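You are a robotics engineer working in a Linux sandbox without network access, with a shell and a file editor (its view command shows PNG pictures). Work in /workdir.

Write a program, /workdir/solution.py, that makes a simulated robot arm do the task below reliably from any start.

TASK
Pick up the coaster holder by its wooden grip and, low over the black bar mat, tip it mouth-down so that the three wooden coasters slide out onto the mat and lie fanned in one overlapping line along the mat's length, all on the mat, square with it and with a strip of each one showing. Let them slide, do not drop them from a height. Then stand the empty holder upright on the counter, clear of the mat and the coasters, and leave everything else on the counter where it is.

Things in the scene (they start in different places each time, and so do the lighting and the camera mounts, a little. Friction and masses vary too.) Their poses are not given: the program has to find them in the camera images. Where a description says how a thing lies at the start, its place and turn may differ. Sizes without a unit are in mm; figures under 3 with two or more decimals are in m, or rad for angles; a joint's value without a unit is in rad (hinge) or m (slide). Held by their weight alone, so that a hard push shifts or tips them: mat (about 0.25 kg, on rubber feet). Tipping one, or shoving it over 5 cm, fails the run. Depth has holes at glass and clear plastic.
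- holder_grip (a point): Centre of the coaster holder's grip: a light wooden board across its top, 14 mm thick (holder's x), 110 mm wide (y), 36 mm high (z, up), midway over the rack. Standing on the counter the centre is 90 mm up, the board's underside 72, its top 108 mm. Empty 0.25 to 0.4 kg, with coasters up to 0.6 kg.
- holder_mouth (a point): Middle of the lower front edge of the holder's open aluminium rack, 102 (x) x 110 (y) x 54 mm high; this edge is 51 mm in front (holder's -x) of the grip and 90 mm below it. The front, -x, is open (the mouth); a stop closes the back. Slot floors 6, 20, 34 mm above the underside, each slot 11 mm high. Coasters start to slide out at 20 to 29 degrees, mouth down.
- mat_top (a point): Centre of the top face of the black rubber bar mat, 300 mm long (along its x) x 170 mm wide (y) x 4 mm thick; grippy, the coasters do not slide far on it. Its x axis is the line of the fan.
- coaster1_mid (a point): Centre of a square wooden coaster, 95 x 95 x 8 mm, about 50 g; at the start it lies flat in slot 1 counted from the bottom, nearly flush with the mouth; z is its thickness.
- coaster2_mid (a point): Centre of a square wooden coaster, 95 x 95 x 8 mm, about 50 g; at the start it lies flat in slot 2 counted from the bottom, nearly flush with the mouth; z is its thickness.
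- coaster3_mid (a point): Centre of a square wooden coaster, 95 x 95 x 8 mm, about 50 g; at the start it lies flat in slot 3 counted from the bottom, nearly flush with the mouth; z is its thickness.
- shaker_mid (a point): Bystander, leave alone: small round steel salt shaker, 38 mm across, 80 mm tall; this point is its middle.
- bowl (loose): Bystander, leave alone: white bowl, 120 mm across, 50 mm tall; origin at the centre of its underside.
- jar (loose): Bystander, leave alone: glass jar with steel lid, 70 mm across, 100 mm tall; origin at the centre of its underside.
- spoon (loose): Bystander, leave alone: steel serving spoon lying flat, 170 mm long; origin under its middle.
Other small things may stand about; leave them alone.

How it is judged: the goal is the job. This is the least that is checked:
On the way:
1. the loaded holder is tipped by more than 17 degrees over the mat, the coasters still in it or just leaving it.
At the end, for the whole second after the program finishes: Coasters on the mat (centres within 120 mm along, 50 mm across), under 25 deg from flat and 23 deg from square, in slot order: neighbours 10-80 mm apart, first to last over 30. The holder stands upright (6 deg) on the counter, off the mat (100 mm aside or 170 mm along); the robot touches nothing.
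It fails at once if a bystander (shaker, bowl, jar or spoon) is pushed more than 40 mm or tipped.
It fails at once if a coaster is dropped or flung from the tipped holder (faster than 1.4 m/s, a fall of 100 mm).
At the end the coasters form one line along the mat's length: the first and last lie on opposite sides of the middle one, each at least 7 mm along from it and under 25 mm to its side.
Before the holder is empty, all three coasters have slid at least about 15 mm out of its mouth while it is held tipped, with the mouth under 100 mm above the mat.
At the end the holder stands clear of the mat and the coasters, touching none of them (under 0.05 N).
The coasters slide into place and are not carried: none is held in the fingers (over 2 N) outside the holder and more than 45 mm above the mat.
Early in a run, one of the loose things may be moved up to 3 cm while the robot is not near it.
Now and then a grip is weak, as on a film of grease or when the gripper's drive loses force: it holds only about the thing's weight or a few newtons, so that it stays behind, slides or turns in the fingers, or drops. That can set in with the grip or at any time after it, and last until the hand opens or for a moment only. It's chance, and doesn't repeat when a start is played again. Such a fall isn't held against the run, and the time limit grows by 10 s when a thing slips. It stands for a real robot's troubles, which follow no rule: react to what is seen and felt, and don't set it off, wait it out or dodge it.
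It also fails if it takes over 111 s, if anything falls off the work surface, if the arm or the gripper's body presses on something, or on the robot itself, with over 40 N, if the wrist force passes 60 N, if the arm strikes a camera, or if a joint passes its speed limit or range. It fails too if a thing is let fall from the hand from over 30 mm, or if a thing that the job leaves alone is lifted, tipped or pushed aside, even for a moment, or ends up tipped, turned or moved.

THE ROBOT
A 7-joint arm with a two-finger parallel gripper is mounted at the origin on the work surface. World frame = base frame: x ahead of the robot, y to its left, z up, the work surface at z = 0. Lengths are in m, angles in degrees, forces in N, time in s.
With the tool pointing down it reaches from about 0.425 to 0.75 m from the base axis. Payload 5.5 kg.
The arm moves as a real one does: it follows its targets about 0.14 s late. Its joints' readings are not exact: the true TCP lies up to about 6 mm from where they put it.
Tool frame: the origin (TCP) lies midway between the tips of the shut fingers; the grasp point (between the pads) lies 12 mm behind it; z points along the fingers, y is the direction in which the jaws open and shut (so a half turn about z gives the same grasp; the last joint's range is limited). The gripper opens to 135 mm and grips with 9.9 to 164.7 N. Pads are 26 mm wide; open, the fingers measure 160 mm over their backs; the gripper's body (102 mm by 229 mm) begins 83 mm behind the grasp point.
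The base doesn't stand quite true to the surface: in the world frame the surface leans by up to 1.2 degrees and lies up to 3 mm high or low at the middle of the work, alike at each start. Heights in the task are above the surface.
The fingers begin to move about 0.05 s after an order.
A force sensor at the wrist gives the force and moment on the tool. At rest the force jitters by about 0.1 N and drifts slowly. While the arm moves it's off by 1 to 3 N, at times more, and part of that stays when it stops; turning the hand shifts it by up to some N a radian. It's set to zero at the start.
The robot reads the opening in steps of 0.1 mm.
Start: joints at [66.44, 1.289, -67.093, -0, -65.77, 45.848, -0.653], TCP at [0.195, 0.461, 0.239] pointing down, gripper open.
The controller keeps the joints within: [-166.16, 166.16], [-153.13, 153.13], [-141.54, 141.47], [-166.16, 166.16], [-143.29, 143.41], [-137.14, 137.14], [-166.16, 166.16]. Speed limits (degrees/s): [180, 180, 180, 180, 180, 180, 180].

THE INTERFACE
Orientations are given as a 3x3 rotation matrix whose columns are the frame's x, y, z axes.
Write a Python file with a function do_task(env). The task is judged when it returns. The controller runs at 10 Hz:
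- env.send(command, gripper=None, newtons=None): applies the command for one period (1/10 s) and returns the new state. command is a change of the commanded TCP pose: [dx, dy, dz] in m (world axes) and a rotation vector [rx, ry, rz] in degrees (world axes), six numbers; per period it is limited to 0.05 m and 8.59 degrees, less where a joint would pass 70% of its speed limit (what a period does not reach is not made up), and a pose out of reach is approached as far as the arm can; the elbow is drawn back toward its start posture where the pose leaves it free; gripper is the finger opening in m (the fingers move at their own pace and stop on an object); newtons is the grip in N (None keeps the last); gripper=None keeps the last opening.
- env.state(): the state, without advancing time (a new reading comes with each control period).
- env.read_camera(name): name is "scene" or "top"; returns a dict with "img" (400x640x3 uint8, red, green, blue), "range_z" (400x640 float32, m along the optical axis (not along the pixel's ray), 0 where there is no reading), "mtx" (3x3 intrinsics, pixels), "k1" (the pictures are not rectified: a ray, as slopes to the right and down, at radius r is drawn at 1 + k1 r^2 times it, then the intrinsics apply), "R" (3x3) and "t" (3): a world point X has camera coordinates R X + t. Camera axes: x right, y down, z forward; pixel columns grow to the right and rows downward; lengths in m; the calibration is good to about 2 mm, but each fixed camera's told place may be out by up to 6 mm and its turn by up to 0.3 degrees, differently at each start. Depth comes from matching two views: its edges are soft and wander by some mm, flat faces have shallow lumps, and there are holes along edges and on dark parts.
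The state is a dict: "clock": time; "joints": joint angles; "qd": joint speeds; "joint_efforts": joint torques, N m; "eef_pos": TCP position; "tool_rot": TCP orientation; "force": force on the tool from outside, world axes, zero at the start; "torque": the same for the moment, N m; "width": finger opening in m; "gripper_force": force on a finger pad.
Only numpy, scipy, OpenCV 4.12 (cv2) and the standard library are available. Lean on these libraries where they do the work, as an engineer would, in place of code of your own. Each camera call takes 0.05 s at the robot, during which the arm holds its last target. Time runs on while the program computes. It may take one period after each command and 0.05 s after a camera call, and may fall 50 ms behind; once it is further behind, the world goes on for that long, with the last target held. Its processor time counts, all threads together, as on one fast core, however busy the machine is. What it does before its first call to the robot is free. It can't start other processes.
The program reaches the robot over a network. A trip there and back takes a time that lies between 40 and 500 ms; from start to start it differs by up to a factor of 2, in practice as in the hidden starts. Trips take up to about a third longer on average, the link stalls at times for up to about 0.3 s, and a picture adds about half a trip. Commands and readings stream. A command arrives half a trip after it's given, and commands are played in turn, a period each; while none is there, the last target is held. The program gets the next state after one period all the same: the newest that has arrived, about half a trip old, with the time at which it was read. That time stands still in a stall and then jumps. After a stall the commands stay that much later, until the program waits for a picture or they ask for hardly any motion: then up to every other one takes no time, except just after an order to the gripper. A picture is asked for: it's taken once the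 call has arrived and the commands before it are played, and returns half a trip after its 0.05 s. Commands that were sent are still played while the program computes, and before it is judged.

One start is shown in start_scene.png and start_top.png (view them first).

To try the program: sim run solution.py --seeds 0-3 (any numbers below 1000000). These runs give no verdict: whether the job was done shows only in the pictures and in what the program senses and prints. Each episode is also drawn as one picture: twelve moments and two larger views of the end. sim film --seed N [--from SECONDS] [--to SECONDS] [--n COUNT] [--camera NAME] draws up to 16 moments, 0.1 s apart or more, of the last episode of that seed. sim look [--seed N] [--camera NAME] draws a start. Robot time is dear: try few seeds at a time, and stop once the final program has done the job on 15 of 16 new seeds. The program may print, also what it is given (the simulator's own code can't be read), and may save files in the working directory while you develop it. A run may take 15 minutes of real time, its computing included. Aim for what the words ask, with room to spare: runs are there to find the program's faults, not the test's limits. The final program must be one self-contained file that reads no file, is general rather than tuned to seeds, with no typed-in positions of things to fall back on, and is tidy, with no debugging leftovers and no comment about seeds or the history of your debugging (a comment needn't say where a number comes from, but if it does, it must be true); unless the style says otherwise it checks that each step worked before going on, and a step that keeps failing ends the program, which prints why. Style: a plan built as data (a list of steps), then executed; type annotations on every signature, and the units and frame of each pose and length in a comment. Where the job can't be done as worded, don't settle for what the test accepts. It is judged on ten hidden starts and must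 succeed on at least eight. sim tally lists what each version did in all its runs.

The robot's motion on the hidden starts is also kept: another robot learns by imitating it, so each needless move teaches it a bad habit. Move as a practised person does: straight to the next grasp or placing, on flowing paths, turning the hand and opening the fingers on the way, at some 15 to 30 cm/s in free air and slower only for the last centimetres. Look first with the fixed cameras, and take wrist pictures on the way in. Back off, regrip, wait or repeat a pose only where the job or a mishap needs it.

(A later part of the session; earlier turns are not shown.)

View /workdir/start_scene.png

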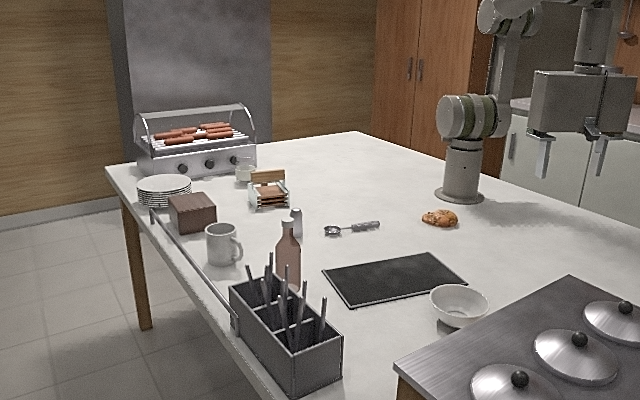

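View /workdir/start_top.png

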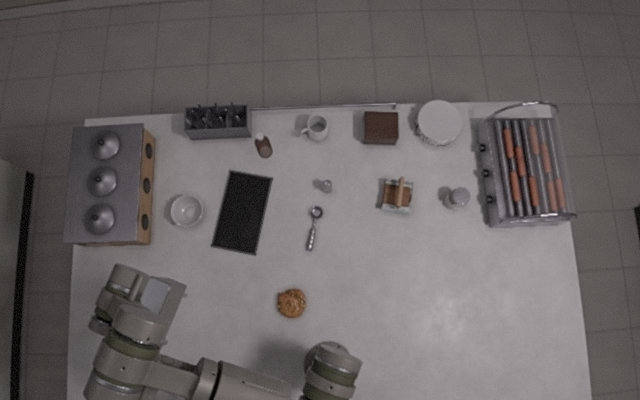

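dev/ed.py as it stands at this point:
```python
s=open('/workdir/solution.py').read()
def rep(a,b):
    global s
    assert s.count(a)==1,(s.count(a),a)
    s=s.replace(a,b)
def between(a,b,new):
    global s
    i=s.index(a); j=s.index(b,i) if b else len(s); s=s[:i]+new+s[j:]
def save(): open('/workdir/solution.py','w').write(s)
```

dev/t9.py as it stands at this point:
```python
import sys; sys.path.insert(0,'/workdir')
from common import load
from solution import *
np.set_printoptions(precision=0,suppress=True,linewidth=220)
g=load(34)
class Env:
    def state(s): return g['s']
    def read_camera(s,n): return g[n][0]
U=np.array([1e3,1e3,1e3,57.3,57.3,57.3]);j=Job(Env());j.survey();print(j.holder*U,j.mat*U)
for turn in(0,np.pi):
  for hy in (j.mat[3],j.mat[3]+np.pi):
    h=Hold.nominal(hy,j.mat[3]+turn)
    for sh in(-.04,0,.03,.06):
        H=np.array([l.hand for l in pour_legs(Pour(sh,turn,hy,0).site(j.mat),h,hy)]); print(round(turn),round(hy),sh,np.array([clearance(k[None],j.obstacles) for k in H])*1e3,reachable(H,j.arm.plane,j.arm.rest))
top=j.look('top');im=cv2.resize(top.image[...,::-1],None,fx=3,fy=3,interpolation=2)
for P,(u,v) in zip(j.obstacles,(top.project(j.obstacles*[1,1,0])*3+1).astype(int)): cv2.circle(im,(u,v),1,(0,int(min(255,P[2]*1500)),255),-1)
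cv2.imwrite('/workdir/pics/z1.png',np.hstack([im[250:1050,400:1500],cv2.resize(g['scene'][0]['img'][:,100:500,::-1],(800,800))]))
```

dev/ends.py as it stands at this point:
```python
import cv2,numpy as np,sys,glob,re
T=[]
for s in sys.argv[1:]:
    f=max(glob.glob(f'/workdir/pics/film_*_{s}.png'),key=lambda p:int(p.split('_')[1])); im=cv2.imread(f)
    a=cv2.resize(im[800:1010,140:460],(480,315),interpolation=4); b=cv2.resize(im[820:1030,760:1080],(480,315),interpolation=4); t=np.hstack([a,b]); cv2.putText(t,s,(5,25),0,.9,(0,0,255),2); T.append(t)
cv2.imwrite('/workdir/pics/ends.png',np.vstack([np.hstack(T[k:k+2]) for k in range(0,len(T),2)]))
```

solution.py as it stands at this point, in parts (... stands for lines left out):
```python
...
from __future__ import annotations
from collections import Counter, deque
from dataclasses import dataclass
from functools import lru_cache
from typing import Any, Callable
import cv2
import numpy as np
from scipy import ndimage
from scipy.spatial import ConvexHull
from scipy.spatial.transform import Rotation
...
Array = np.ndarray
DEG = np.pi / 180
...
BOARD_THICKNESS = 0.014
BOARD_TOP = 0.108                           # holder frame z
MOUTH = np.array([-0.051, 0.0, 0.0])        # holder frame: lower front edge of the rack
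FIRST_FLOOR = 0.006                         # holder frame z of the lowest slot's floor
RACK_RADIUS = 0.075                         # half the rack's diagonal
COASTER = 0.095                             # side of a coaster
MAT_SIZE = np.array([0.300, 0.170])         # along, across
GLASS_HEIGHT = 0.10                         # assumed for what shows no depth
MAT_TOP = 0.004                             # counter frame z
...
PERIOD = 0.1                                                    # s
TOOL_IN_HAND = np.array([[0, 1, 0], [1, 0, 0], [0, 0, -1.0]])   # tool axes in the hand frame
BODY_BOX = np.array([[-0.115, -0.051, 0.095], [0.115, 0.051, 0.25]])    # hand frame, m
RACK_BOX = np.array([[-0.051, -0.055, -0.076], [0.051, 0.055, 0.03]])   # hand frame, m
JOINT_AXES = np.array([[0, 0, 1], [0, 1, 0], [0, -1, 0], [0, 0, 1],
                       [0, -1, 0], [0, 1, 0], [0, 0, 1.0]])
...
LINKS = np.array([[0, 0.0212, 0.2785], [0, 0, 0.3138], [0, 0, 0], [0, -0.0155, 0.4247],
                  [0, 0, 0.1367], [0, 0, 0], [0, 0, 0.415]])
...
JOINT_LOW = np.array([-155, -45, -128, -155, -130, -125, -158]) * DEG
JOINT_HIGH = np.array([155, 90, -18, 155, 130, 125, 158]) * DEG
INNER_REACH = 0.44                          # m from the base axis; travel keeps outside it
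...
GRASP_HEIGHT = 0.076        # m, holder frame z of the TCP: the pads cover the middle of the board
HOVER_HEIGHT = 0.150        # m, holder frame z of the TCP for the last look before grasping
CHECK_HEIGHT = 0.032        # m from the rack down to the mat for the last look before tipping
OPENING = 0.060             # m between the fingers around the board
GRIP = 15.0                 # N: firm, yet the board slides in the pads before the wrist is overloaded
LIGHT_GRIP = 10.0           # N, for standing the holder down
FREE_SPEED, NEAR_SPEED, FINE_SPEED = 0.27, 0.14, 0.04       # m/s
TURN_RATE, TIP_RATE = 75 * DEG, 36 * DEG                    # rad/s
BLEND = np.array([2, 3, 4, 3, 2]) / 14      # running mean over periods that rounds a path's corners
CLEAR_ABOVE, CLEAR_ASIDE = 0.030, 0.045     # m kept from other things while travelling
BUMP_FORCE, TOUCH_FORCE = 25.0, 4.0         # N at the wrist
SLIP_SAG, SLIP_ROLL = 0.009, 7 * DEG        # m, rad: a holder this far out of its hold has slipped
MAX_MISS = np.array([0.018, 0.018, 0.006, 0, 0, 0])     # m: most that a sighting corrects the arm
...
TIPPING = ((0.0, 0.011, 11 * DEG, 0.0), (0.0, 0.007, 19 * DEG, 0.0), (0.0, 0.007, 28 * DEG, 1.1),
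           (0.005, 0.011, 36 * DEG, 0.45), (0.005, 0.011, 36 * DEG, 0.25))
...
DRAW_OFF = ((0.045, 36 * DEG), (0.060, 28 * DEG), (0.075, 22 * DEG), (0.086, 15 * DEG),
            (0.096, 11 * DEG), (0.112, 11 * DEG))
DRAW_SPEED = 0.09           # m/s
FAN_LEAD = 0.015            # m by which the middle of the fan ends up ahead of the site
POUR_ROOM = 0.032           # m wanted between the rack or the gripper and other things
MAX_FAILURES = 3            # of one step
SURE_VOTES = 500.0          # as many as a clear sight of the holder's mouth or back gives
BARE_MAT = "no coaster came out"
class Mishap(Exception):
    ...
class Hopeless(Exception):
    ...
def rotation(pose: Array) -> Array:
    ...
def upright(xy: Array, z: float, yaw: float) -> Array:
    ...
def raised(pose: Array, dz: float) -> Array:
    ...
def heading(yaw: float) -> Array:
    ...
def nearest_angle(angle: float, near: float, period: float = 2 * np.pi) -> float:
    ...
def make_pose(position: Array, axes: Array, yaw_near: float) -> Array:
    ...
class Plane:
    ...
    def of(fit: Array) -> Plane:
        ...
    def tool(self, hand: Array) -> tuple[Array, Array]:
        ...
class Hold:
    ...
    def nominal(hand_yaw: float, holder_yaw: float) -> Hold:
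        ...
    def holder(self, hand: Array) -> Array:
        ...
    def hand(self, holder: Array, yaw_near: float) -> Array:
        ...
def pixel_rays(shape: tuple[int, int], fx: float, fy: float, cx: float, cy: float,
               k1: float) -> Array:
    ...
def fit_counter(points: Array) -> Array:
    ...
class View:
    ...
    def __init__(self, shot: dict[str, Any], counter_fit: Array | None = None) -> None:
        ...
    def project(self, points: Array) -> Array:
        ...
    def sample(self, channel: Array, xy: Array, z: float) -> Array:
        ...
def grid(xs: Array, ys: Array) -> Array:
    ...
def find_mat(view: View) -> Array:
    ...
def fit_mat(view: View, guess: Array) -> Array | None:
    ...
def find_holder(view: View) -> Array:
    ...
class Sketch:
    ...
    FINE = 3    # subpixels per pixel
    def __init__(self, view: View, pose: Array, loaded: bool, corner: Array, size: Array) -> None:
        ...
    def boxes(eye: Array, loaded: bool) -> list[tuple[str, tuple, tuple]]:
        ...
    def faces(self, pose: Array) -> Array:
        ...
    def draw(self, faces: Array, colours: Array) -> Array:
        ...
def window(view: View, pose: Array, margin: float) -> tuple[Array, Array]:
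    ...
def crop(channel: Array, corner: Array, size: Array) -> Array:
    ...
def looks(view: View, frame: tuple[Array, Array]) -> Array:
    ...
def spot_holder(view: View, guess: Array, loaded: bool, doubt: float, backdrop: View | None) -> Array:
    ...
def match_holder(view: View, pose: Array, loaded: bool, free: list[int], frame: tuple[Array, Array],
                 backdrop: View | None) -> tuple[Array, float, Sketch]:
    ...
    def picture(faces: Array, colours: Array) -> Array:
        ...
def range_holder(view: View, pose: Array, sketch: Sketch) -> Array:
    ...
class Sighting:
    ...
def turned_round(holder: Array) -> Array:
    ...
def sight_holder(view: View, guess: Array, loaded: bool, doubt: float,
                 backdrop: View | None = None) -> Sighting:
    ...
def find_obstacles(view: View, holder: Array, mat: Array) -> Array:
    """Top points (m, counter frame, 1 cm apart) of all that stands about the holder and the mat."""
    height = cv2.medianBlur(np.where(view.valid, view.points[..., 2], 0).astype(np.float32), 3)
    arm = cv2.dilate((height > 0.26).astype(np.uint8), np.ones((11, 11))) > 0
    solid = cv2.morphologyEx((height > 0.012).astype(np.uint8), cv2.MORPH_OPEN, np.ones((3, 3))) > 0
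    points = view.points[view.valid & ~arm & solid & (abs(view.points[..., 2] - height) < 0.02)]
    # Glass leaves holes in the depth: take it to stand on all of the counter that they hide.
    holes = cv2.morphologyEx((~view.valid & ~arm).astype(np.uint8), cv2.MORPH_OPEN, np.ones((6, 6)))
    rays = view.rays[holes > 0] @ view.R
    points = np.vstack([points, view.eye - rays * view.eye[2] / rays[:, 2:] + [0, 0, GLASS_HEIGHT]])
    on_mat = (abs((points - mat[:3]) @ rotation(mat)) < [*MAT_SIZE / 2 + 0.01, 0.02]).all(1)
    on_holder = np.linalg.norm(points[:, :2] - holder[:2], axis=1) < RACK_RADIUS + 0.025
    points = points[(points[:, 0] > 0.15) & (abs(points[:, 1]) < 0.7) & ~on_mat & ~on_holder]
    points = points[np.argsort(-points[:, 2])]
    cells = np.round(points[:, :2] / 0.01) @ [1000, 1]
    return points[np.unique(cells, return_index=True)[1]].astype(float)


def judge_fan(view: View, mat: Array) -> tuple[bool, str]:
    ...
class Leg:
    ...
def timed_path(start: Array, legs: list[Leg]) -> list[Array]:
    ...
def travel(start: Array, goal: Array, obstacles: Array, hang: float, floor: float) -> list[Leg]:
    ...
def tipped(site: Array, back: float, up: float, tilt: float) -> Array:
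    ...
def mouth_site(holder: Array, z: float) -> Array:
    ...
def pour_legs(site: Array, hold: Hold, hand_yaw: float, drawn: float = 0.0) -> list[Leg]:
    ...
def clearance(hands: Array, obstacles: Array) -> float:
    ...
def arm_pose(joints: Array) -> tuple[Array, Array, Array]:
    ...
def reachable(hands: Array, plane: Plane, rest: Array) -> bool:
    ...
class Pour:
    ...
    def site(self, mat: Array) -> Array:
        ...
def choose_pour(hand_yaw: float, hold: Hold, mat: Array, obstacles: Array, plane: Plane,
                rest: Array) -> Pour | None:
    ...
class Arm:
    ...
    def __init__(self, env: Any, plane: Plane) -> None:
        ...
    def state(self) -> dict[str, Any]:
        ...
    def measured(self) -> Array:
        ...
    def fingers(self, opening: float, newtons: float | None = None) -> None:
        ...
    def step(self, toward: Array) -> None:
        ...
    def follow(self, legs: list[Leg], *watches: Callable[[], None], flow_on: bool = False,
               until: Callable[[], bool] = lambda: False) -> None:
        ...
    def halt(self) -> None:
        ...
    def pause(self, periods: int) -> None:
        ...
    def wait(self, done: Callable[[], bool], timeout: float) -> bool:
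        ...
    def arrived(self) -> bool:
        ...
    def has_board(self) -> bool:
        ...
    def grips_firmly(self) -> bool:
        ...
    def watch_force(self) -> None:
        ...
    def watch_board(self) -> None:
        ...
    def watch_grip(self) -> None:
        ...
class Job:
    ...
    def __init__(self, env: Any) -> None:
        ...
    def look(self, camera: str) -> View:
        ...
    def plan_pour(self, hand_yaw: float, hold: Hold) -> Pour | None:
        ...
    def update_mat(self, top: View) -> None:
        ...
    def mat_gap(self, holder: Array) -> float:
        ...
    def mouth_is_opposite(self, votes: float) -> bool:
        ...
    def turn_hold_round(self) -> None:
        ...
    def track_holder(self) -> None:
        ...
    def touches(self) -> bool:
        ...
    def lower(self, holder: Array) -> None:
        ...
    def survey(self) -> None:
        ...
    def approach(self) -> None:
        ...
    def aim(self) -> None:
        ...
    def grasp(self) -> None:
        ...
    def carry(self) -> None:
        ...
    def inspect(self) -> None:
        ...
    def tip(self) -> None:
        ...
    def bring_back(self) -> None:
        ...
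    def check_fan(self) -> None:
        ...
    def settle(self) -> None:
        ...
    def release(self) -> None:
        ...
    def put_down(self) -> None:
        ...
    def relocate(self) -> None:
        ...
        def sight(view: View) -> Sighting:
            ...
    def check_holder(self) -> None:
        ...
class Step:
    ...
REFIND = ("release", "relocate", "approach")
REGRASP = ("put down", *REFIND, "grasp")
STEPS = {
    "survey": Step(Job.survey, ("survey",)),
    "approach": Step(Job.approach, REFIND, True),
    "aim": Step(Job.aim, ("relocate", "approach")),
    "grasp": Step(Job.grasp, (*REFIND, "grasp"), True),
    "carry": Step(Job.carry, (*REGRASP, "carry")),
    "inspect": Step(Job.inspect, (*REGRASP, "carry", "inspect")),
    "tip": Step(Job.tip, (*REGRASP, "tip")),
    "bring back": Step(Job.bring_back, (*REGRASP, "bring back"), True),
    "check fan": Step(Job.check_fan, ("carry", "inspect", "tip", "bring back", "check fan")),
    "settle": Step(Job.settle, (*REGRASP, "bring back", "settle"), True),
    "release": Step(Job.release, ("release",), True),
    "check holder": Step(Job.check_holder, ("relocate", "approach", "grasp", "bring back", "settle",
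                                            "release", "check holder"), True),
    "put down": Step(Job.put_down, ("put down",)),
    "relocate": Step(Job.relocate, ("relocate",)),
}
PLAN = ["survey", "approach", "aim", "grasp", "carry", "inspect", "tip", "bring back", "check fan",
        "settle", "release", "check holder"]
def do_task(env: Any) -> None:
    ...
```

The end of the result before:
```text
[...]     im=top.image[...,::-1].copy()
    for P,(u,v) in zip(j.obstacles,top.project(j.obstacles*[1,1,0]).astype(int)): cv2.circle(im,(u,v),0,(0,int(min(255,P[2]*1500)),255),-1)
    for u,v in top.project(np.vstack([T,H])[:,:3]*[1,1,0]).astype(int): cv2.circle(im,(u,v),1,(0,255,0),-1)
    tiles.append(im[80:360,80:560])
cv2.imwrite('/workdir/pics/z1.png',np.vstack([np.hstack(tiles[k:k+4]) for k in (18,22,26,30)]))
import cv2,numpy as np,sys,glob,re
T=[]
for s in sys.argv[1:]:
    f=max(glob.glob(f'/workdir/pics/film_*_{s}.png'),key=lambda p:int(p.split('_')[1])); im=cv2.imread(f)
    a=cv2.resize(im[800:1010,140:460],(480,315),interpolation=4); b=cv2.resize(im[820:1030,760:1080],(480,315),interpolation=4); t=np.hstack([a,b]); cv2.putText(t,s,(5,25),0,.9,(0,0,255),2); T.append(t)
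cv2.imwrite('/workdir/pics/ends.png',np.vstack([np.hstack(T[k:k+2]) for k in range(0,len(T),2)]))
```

```bash
cd /workdir/dev && cat > /tmp/e.py <<'EOF'
from ed import *
rep('''    points = np.vstack([points, view.eye - rays * view.eye[2] / rays[:, 2:] + [0, 0, GLASS_HEIGHT]])
    on_mat = (abs((points - mat[:3]) @ rotation(mat)) < [*MAT_SIZE / 2 + 0.01, 0.02]).all(1)
''','''    hidden = view.eye - rays * view.eye[2] / rays[:, 2:]
    heights = np.append(points[:, 2], hidden[:, 2])     # the dark mat has holes too: they count as mat
    points = np.vstack([points, hidden + [0, 0, GLASS_HEIGHT]])
    over_mat = (abs((points - mat[:3]) @ rotation(mat))[:, :2] < MAT_SIZE / 2 + 0.01).all(1)
    on_mat = over_mat & (heights < MAT_TOP + 0.02)
''')
save()
EOF
PYTHONPATH=. python3 /tmp/e.py; python3 t9.py; cp ../pics/z1.png ../pics/z2.png; OMP_NUM_THREADS=1 python3 t3.py; sed -n 786,840p ../solution.py; sed -n 1100,1200p ../solution.py
```

View /workdir/pics/z2.png

```text
[ 457. -298.    0.  -89.    0.    0.] [682. 214.   4.   0.   0.   0.]
0 0 -0.04 [24. 26. 32. 35. 35. 19.  0.  0.  0.  0.  0.] False
0 0 0 [62. 65. 71. 74. 74. 59. 37. 20.  0.  0.  0.] True
0 0 0.03 [84. 86. 87. 89. 89. 84. 67. 47. 29. 19.  3.] True
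0 0 0.06 [ 95.  98.  99. 102. 102.  95.  86.  76.  59.  48.  32.] True
0 3 -0.04 [24. 26. 32. 35. 35. 19.  0.  0.  0.  0.  0.] False
0 3 0 [62. 65. 71. 74. 74. 59. 37. 20.  0.  0.  0.] True
0 3 0.03 [84. 86. 87. 89. 89. 84. 67. 47. 29. 19.  3.] True
0 3 0.06 [ 95.  98.  99. 102. 102.  95.  86.  76.  59.  48.  32.] True
3 0 -0.04 [125. 109.  94.  85.  85.  93. 113. 118.  97.  82.  69.] False
3 0 0 [109.  98.  71.  53.  53.  71.  99. 114. 132. 121. 106.] False
3 0 0.03 [105.  79.  52.  33.  33.  50.  85. 106. 116. 128. 135.] False
3 0 0.06 [ 91.  67.  47.  34.  34.  41.  68.  95. 107. 113. 120.] False
3 3 -0.04 [125. 109.  94.  85.  85.  93. 113. 118.  97.  82.  69.] False
3 3 0 [109.  98.  71.  53.  53.  71.  99. 114. 132. 121. 106.] False
3 3 0.03 [105.  79.  52.  33.  33.  50.  85. 106. 116. 128. 135.] False
3 3 0.06 [ 91.  67.  47.  34.  34.  41.  68.  95. 107. 113. 120.] False
0 [ 577. -252. -139.] v 377 mat [612. 144. -17.] pour -0.04 3 turn -59 room 38 grasp room 97 carry h 109 True True
1 [530. 142.  37.] v 778 mat [ 616. -135.   15.] pour 0.045 0 turn -22 room 28 grasp room 83 carry h 112 True True
2 [ 511. -268.   -4.] v 171 mat [477.  81. -14.] pour 0.03 0 turn -10 room 32 grasp room 98 carry h 50 True True
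3 [502. 118.   7.] v 528 mat [ 548. -145.    2.] pour 0.0 0 turn -4 room 50 grasp room 81 carry h 50 True True
4 [ 572. -224.  -38.] v 0 mat [688. 124. -15.] pour 0.0 0 turn 23 room 62 grasp room 105 carry h 117 True True
5 [640. 146.  29.] v 889 mat [ 575. -256.   -7.] pour 0.03 0 turn -36 room 31 grasp room 66 carry h 112 True True
6 [ 604. -193.  122.] v 174 mat [621. 237.  -4.] pour 0.015 0 turn -126 room 40 grasp room 126 carry h 118 True True
7 [ 507. -257.  -49.] v 122 mat [573. 154.   9.] pour 0.015 0 turn 59 room 24 grasp room 89 carry h 115 True True
8 [577. 189. -18.] v 237 mat [465. -68. -10.] pour -0.03 0 turn 8 room 83 grasp room 48 carry h 114 True True
9 [681. 207.  70.] v 900 mat [ 622. -141.    9.] pour 0.045 0 turn -61 room 26 grasp room 58 carry h 130 True True
10 [ 602. -254.  -59.] v 242 mat [707.  91. -13.] pour 0.0 0 turn 46 room 38 grasp room 118 carry h 107 True True
11 [666. 258. -48.] v 175 mat [ 613. -207.  -11.] pour 0.045 0 turn 37 room 32 grasp room 69 carry h 115 True True
12 [617. 304.  -9.] v 530 mat [ 635. -284.   -8.] pour 0.015 0 turn 1 room 26 grasp room 59 carry h 115 True True
13 [ 471. -288.   84.] v 310 mat [549. 124. -16.] pour 0.0 3 turn 80 room 77 grasp room 97 carry h 109 True True
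14 [566. 200.  45.] v 548 mat [ 633. -285.   13.] pour 0.045 0 turn -32 room 26 grasp room 131 carry h 111 True True
15 [ 496. -341.  -79.] v 316 mat [579. 221.  -5.] pour 0.0 0 turn 74 room 59 grasp room 63 carry h 132 True True
16 [ 656. -125.  -14.] v 116 mat [521. 185. -16.] pour 0.0 0 turn -2 room 79 grasp room 42 carry h 111 True True
17 [505. 138. -89.] v 351 mat [ 580. -232.   -5.] pour 0.045 0 turn 83 room 33 grasp room 96 carry h 111 True True
18 [624. 234. 125.] v 80 mat [ 600. -197.  -14.] pour 0.03 0 turn -139 room 21 grasp room 106 carry h 111 True True
19 [ 520.  364. -164.] v 523 mat [ 577. -264.  -15.] pour 0.015 0 turn 149 room 25 grasp room 70 carry h 110 True True
20 [523. 265. 110.] v 198 mat [ 578. -210.    1.] pour -0.03 3 turn 71 room 108 grasp room 76 carry h 55 True True
21 [ 495. -206.  105.] v 262 mat [623. 266. -14.] pour 0.03 0 turn 241 room 25 grasp room 137 carry h 115 True True
22 [567. 179. -77.] v 377 mat [ 496. -216.    5.] pour 0.0 0 turn 82 room 81 grasp room 110 carry h 112 True True
23 [ 502. -129.  -29.] v 64 mat [529. 340. -14.] pour 0.0 0 turn 16 room 67 grasp room 117 carry h 50 True True
24 [610. 153.  70.] v 822 mat [ 541. -118.    0.] pour 0.0 0 turn -70 room 70 grasp room 56 carry h 115 True True
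25 [ 455. -298. -140.] v 294 mat [581. 100.  -4.] pour -0.015 3 turn -44 room 82 grasp room 128 carry h 60 True True
26 [ 607. -126.  165.] v 151 mat [514. 306.   7.] pour -0.015 3 turn 22 room 73 grasp room 73 carry h 108 True True
27 [551. 186. 178.] v 403 mat [ 644. -132.   -6.] pour 0.0 0 turn -184 room 55 grasp room 111 carry h 111 True True
28 [ 551. -109.  105.] v 283 mat [537. 176. -16.] pour 0.0 3 turn 60 room 70 grasp room 59 carry h 100 True True
29 [ 503. -261. -149.] v 398 mat [450. 172.  -8.] pour 0.0 3 turn -39 room 116 grasp room 97 carry h 50 True True
30 [ 614. -221.   77.] v 334 mat [555. 170.   4.] pour 0.0 0 turn -74 room 31 grasp room 119 carry h 114 True True
31 [508. 197. 103.] v 384 mat [ 565. -107.   -7.] pour -0.015 3 turn 70 room 61 grasp room 95 carry h 64 True True
32 [661. 273. 108.] v 326 mat [ 602. -273.   -1.] pour 0.03 0 turn -109 room 21 grasp room 76 carry h 114 True True
33 [627. 213.  27.] v 701 mat [ 560. -141.   -8.] pour 0.015 0 turn -35 room 26 grasp room 104 carry h 113 True True
        """Raise a Mishap if the hand is pressing on something."""
        if np.linalg.norm(self.state["force"]) > BUMP_FORCE:
            raise Mishap("the hand met something")

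    def watch_board(self) -> None:
        """Raise a Mishap if the holder has left the fingers."""
        if not self.has_board():
            raise Mishap("the holder slipped out of the fingers")

    def watch_grip(self) -> None:
        """Raise a Mishap unless the grip is firm."""
        if not self.grips_firmly():
            raise Mishap("the grip gave way")


# ---------------------------------------------------------------------------- the job

class Job:
    """What is known of the scene, and the actions that the plan is made of."""

    arm: Arm
    holder: Array       # pose where it was last seen standing, or last known in the hand
    home: Array         # pose where it was first picked up
    mat: Array          # pose of the mat's top
    obstacles: Array    # m, counter frame
    scene_bias: Array   # pose as the scene camera sees it, less the estimate from both cameras
    votes: float        # for the mouth being on the side that `holder` and `hold` say
    backdrop: View      # from the scene camera, with nothing over the mat
    hold: Hold
    grasp_yaw: float    # rad, of the hand, counter frame
    pour: Pour
    miss: Array         # pose of the holder as seen over the mat, less what the arm's readings say
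    hanging: float      # N, upward force on the tool with the holder hanging free

    def __init__(self, env: Any) -> None:
        self.env = env
        self.counter_fits: dict[str, Array] = {}
        self.site: Array | None = None      # where the tipping began, once it has
        self.loaded = True                  # the coasters are not all out yet
        self.slid = False                   # it had slid in the fingers when last inspected
        self.parked = False                 # the empty holder stands clear of the mat
        self.fanned, self.fan = False, ""   # whether the fan is as asked, and how it lies

    def look(self, camera: str) -> View:
        """Take a picture."""
        view = View(self.env.read_camera(camera), self.counter_fits.get(camera))
        self.counter_fits[camera] = view.counter_fit
        return view

    def plan_pour(self, hand_yaw: float, hold: Hold) -> Pour | None:
        """The best pour for a hold, from this hand yaw (rad)."""
        return choose_pour(hand_yaw, hold, self.mat, self.obstacles, self.arm.plane, self.arm.rest)

    def update_mat(self, top: View) -> None:
        """Follow the mat, which may have been moved, in a view from the top camera."""


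# ---------------------------------------------------------------------------- the plan

@dataclass(frozen=True)
class Step:
    """One action of the plan."""
    action: Callable[[Job], None]
    instead: tuple[str, ...]        # the steps to take in its place when it fails
    unless_parked: bool = False     # pointless once the empty holder stands clear


REFIND = ("release", "relocate", "approach")
REGRASP = ("put down", *REFIND, "grasp")
STEPS = {
    "survey": Step(Job.survey, ("survey",)),
    "approach": Step(Job.approach, REFIND, True),
    "aim": Step(Job.aim, ("relocate", "approach")),
    "grasp": Step(Job.grasp, (*REFIND, "grasp"), True),
    "carry": Step(Job.carry, (*REGRASP, "carry")),
    "inspect": Step(Job.inspect, (*REGRASP, "carry", "inspect")),
    "tip": Step(Job.tip, (*REGRASP, "tip")),
    "bring back": Step(Job.bring_back, (*REGRASP, "bring back"), True),
    "check fan": Step(Job.check_fan, ("carry", "inspect", "tip", "bring back", "check fan")),
    "settle": Step(Job.settle, (*REGRASP, "bring back", "settle"), True),
    "release": Step(Job.release, ("release",), True),
    "check holder": Step(Job.check_holder, ("relocate", "approach", "grasp", "bring back", "settle",
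                                            "release", "check holder"), True),
    "put down": Step(Job.put_down, ("put down",)),
    "relocate": Step(Job.relocate, ("relocate",)),
}
PLAN = ["survey", "approach", "aim", "grasp", "carry", "inspect", "tip", "bring back", "check fan",
        "settle", "release", "check holder"]


def do_task(env: Any) -> None:
    """Run the plan, putting a failed step's remedy in its place."""
    job, ahead, failures = Job(env), list(PLAN), Counter()
    while ahead:
        name = ahead.pop(0)
        step = STEPS[name]
        if step.unless_parked and job.parked:
            continue
        try:
            step.action(job)
        except Hopeless as reason:
            print(f"Giving up at '{name}': {reason}.")
            return
        except Mishap as mishap:
            failures[name] += 1
            if failures[name] >= MAX_FAILURES:
                print(f"Giving up: '{name}' failed {MAX_FAILURES} times, last because {mishap}.")
                return
            print(f"'{name}' failed: {mishap}. Recovering.")
            if name != "survey":
                job.arm.halt()
            ahead[:0] = step.instead
    print(f"{'Done' if job.fanned else 'The fan is not as asked'}: {job.fan}. The holder stands clear.")
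```

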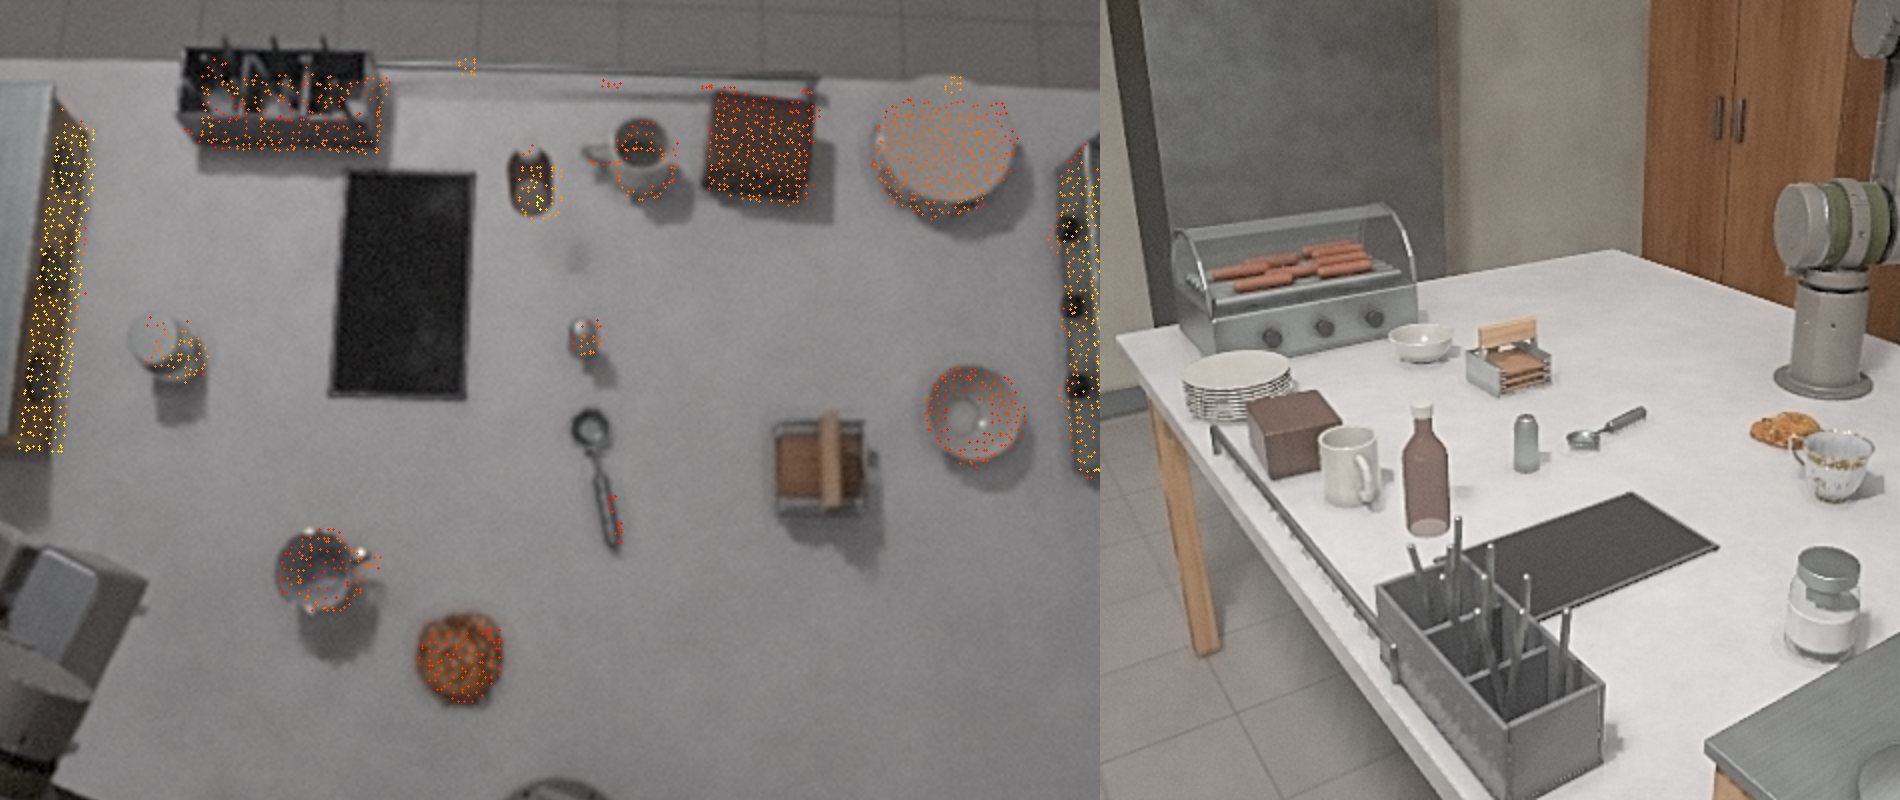

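```bash
cd /workdir && python3 -m pyflakes solution.py 2>/dev/null; awk 'length>105' solution.py; sim run solution.py --seeds 105 --film 2>&1 | tail -20
```

```text
seed 105: ran (22.46 s, 0.22 s of it while the program computed)
  peaks (forces smoothed over 0.04 s; joint_speed as a share of its limit): {'wrist_N': 6.74, 'joint_speed': 0.36}
  printed:
    Done: the coasters cover 150 x 104 mm, 28 mm inside the mat's edge. The holder stands clear.
seed 105 drawn, picture: /workdir/pics/film_69_105.png
1 run
```

View /workdir/pics/film_69_105.png

```bash
cd /workdir && sim run solution.py --seeds 110-113 --film 2>&1 | tail -40
```

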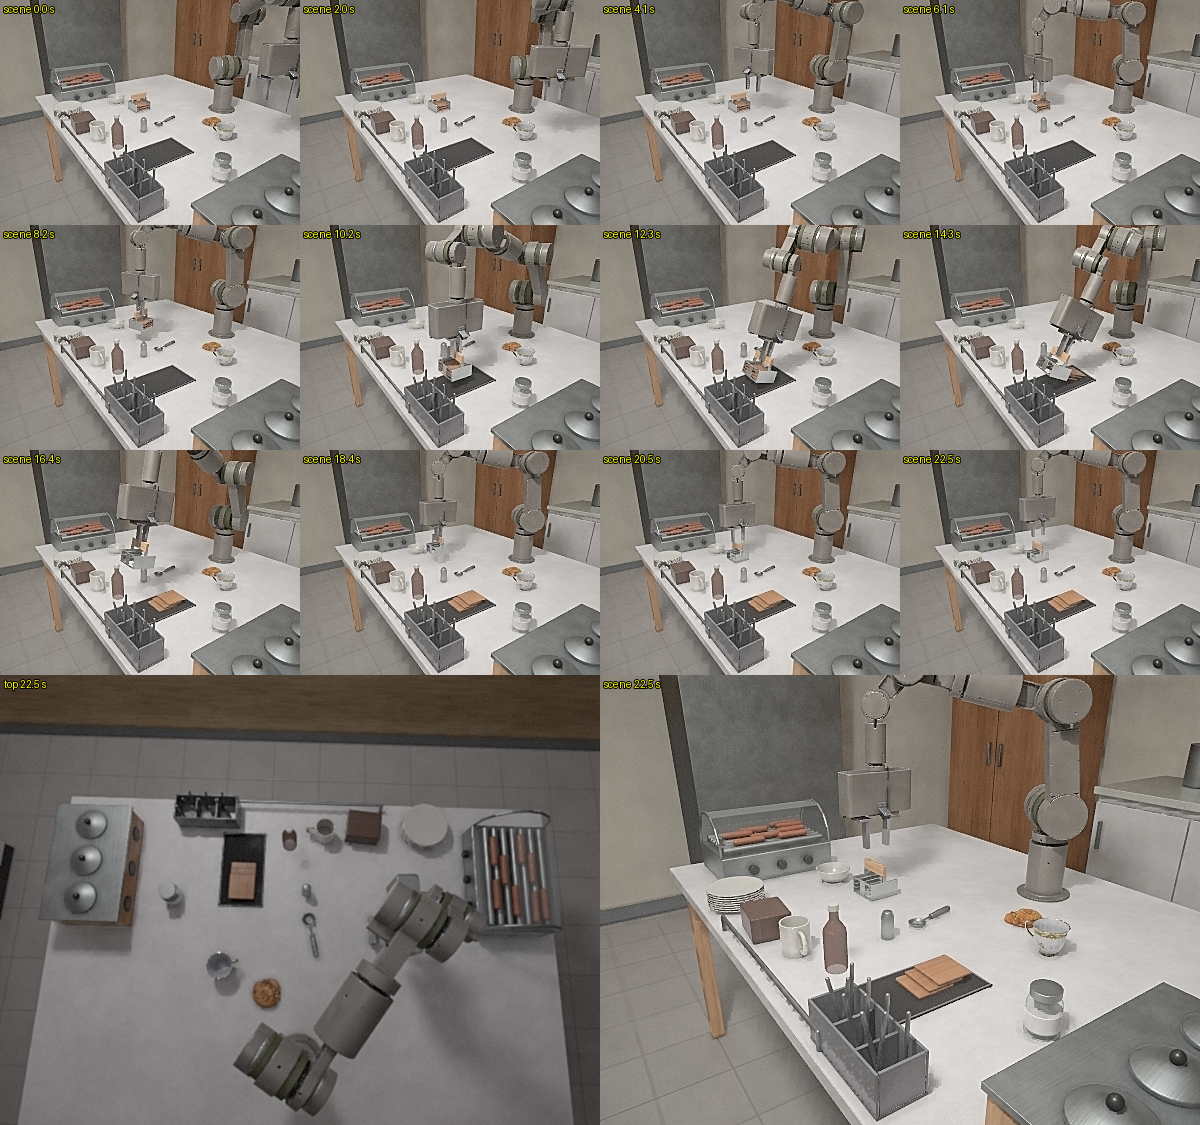

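```text
seed 110: ran (19.11 s, 0.27 s of it while the program computed)
  peaks (forces smoothed over 0.04 s; joint_speed as a share of its limit): {'wrist_N': 10.39, 'joint_speed': 0.31}
  printed:
    Done: the coasters cover 148 x 102 mm, 31 mm inside the mat's edge. The holder stands clear.
seed 111: ran (24.82 s, 0.17 s of it while the program computed)
  peaks (forces smoothed over 0.04 s; joint_speed as a share of its limit): {'wrist_N': 7.28, 'joint_speed': 0.35}
  printed:
    Done: the coasters cover 146 x 104 mm, 29 mm inside the mat's edge. The holder stands clear.
seed 112: ran (21.26 s, 0.38 s of it while the program computed)
  peaks (forces smoothed over 0.04 s; joint_speed as a share of its limit): {'wrist_N': 7.11, 'joint_speed': 0.31}
  printed:
    Done: the coasters cover 152 x 104 mm, 33 mm inside the mat's edge. The holder stands clear.
seed 113: ran (23.98 s, 0.3 s of it while the program computed)
  peaks (forces smoothed over 0.04 s; joint_speed as a share of its limit): {'wrist_N': 9.35, 'joint_speed': 0.4}
  printed:
    Done: the coasters cover 174 x 100 mm, 33 mm inside the mat's edge. The holder stands clear.
seed 110 drawn, picture: /workdir/pics/film_73_110.png
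seed 111 drawn, picture: /workdir/pics/film_73_111.png
seed 112 drawn, picture: /workdir/pics/film_73_112.png
seed 113 drawn, picture: /workdir/pics/film_73_113.png
4 run
```

```bash
cd /workdir && python3 dev/ends.py 110 111 112 113 104 106 107 108
```

View /workdir/pics/ends.png

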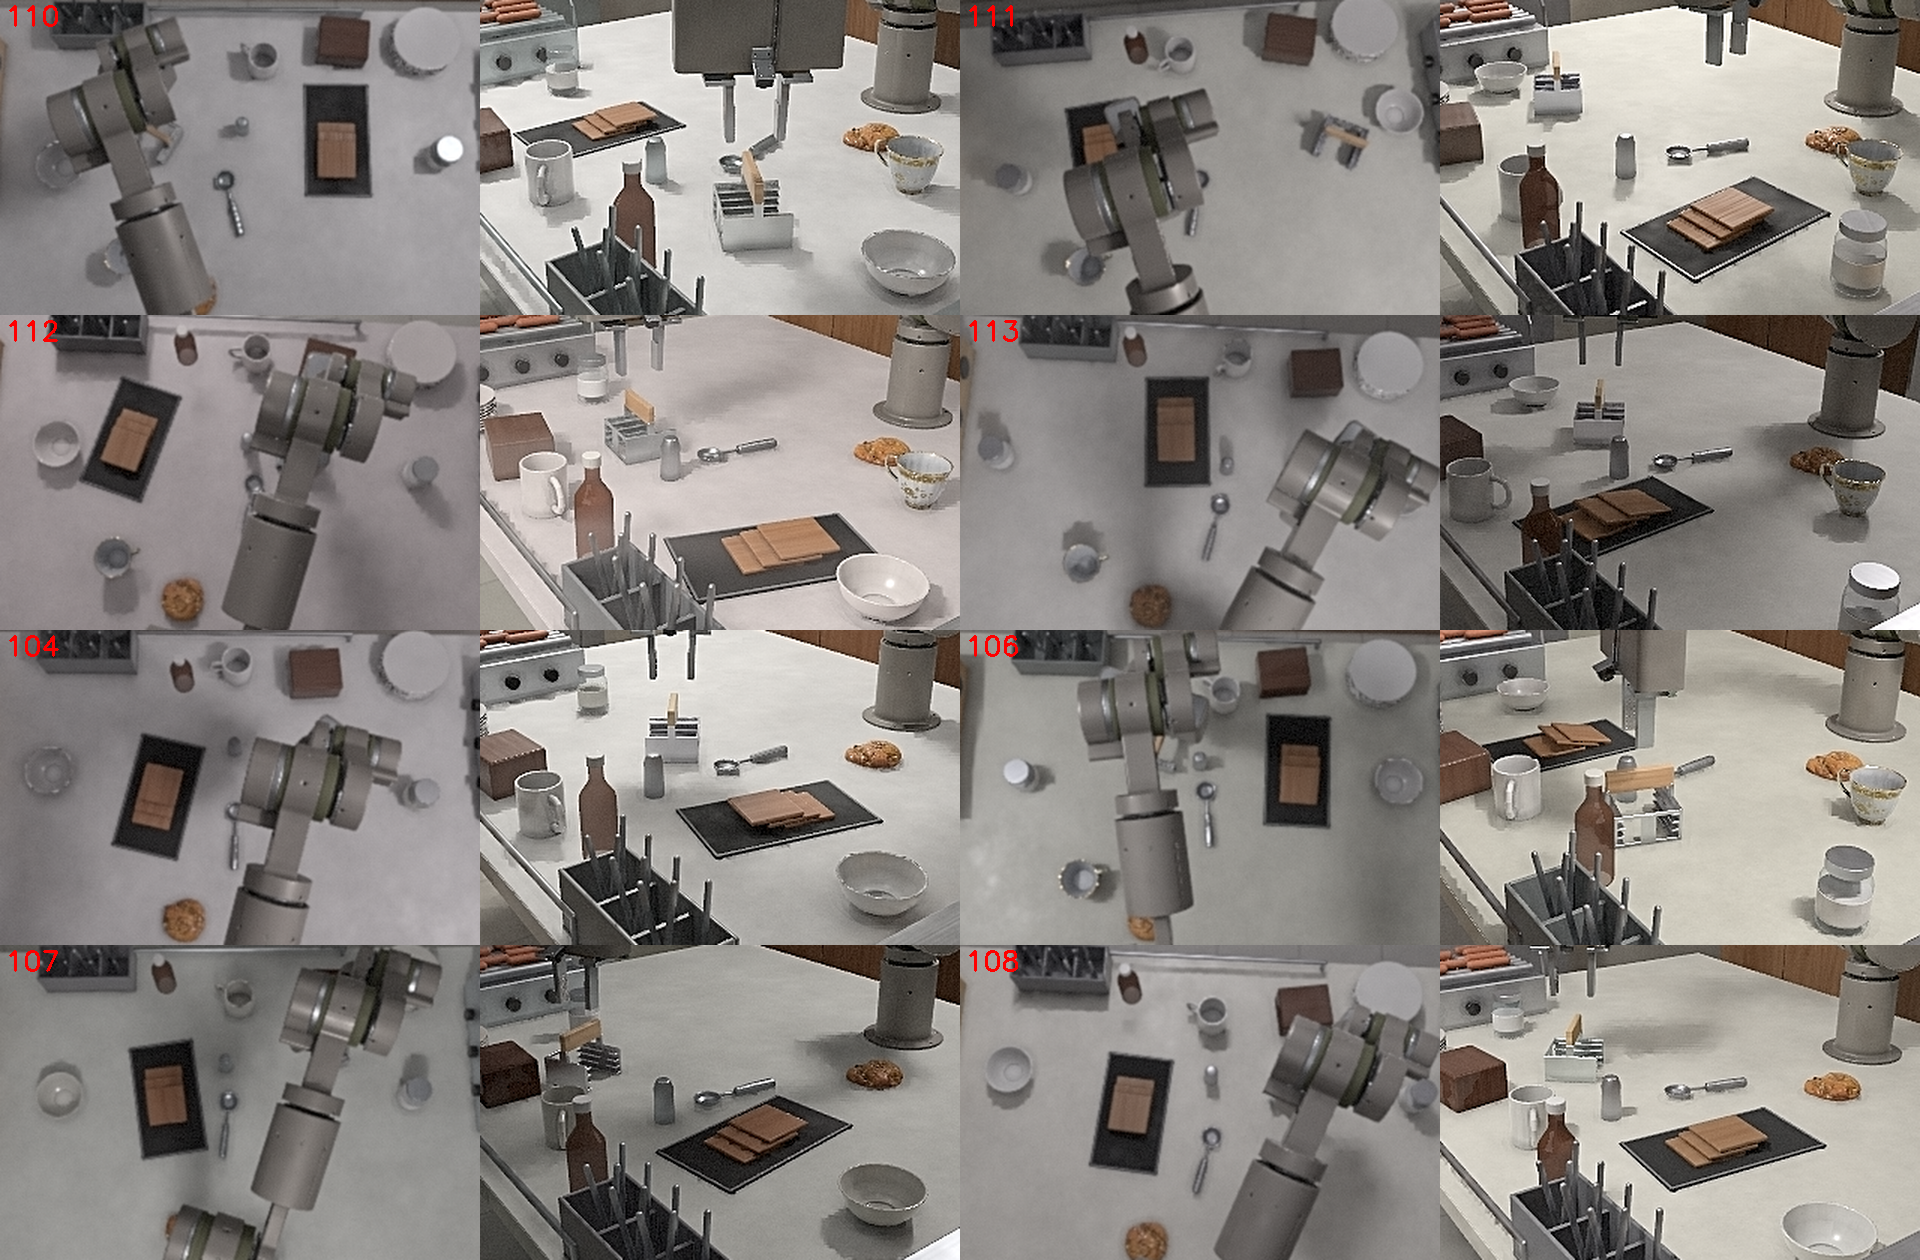

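```bash
cd /workdir && cat dev/zf.py dev/wrap.py dev/common.py; ls data; python3 - <<'EOF'
import cv2,numpy as np,glob
T=[]
for s,(x,y) in (('106',(826,898)),('113',(870,955))):
    f=max(glob.glob(f'/workdir/pics/film_*_{s}.png'),key=lambda p:int(p.split('_')[1])); im=cv2.imread(f)
    if s=='106': c=im[850:910,790:900]
    else: c=im[925:985,810:920]
    T.append(cv2.resize(c,None,fx=8,fy=8,interpolation=cv2.INTER_CUBIC))
cv2.imwrite('/workdir/pics/z3.png',np.hstack(T))
EOF
```

View /workdir/pics/z3.png

```text
import cv2,numpy as np,sys,subprocess
seed,a,b,cx,cy=sys.argv[1:6]; cx,cy=float(cx),float(cy)
o=subprocess.run(['sim','film','--seed',seed,'--from',a,'--to',b,'--n','16'],capture_output=True,text=True).stdout; im=cv2.imread(o.split()[-1])
H,W=im.shape[0]//4,im.shape[1]//4; t=[]
for r in range(4):
  for c in range(4):
    T=im[r*H:(r+1)*H,c*W:(c+1)*W]; z=cv2.resize(T[int(H*(cy-.14)):int(H*(cy+.1)),int(W*(cx-.14)):int(W*(cx+.14))],(400,256),interpolation=4); z[:14,:70]=T[:14,:70]; t.append(z)
cv2.imwrite('pics/z%s.png'%(sys.argv[6] if len(sys.argv)>6 else 1),np.vstack([np.hstack(t[k:k+4]) for k in range(0,16,4)]))

# ---- dev logging wrapper (appended to a copy of solution.py)
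import pickle as _pk, os as _os
np.set_printoptions(precision=1,suppress=True,linewidth=200)
_do=do_task; _U=np.array([1e3,1e3,1e3,57.3,57.3,57.3]); _T=[]; _J=[]
class _Env:
    def __init__(s,e): s.e=e; s.log=[]; s.pics=[]; s.hook=None; s.step=None; s.n=0
    def state(s): return s.e.state()
    def send(s,c,g=None,n=None):
        s.n+=1
        if _HOOK: c,g,n=_HOOK(s,c,g,n)
        st=s.e.send(c,g,n); s.log.append((st,np.array(c),g)); return st
    def read_camera(s,n):
        p=s.e.read_camera(n); s.pics.append((n,len(s.log),p)); return p
_HOOK=None
def _wrap(name,st):
    def f(job):
        _J[:]=[job]; job.env.step=name; job.env.n=0
        try: st.action(job)
        finally: _T.append('%s %.1f'%(name,job.env.state()['clock']))
    return Step(f,st.instead,st.unless_parked)
for _k in STEPS: STEPS[_k]=_wrap(_k,STEPS[_k])
_sh=sight_holder
def sight_holder(view,guess,loaded,doubt,in_hand=None):
    r=_sh(view,guess,loaded,doubt,in_hand)
    if _J[0].env.step!='survey': print(' ',_J[0].env.step,((r.ranged if in_hand else r.pose)-guess)*_U,'qd %.1f'%abs(_J[0].env.state()['qd']).max(),'z %.1f votes %.0f prior %.0f'%(r.ranged[2]*1e3,r.votes,_J[0].votes))
    return r
def do_task(env):
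    e=_Env(env)
    try: _do(e)
    finally:
        e.read_camera('scene'); e.read_camera('top')
        i=0
        while True:
            try: f=open(f'/workdir/data/r{i}.pkl','xb'); break
            except FileExistsError: i+=1
        _pk.dump((e.log,e.pics),f); f.close(); print('log',i,'|',', '.join(_T))
        j=_J[0]; p=j.pour; print(' shift',p.shift,'turn %.0f'%p.turn,'room %.0f'%(1e3*clearance(np.array([l.hand for l in pour_legs(p.site(j.mat),j.hold,p.hand_yaw)]),j.obstacles)),j.mat*_U)
import pickle,cv2,numpy as np,glob
def load(i): return pickle.load(open(f'/workdir/data/g{i}.pkl','rb'))
def cloud(c):
    v,u=np.mgrid[:400,:640]; K=c['mtx']
    d=np.stack([(u-K[0,2])/K[0,0],(v-K[1,2])/K[1,1]],-1); p=d.copy()
    for _ in range(8): p=d/(1+c['k1']*(p**2).sum(-1,keepdims=True))
    X=np.concatenate([p,np.ones((400,640,1))],-1)*c['range_z'][...,None]
    return (X-c['t'])@c['R']
def proj(c,X):
    p=X@c['R'].T+c['t']; p=p[...,:2]/p[...,2:]; p=p*(1+c['k1']*(p**2).sum(-1,keepdims=True))
    return p*np.diag(c['mtx'])[:2]+c['mtx'][:2,2]
g0.pkl
g1.pkl
g10.pkl
g11.pkl
g12.pkl
g13.pkl
g14.pkl
g15.pkl
g16.pkl
g17.pkl
g18.pkl
g19.pkl
g2.pkl
g20.pkl
g21.pkl
g22.pkl
g23.pkl
g24.pkl
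g25.pkl
g26.pkl
g27.pkl
g28.pkl
g29.pkl
g3.pkl
g30.pkl
g31.pkl
g32.pkl
g33.pkl
g34.pkl
g4.pkl
g5.pkl
g6.pkl
g7.pkl
g8.pkl
g9.pkl
kin.pkl
r0.pkl
r1.pkl
r10.pkl
r11.pkl
r12.pkl
r13.pkl
r14.pkl
r15.pkl
r16.pkl
r17.pkl
r18.pkl
r19.pkl
r2.pkl
r20.pkl
r3.pkl
r4.pkl
r5.pkl
r6.pkl
r7.pkl
r8.pkl
r9.pkl
```

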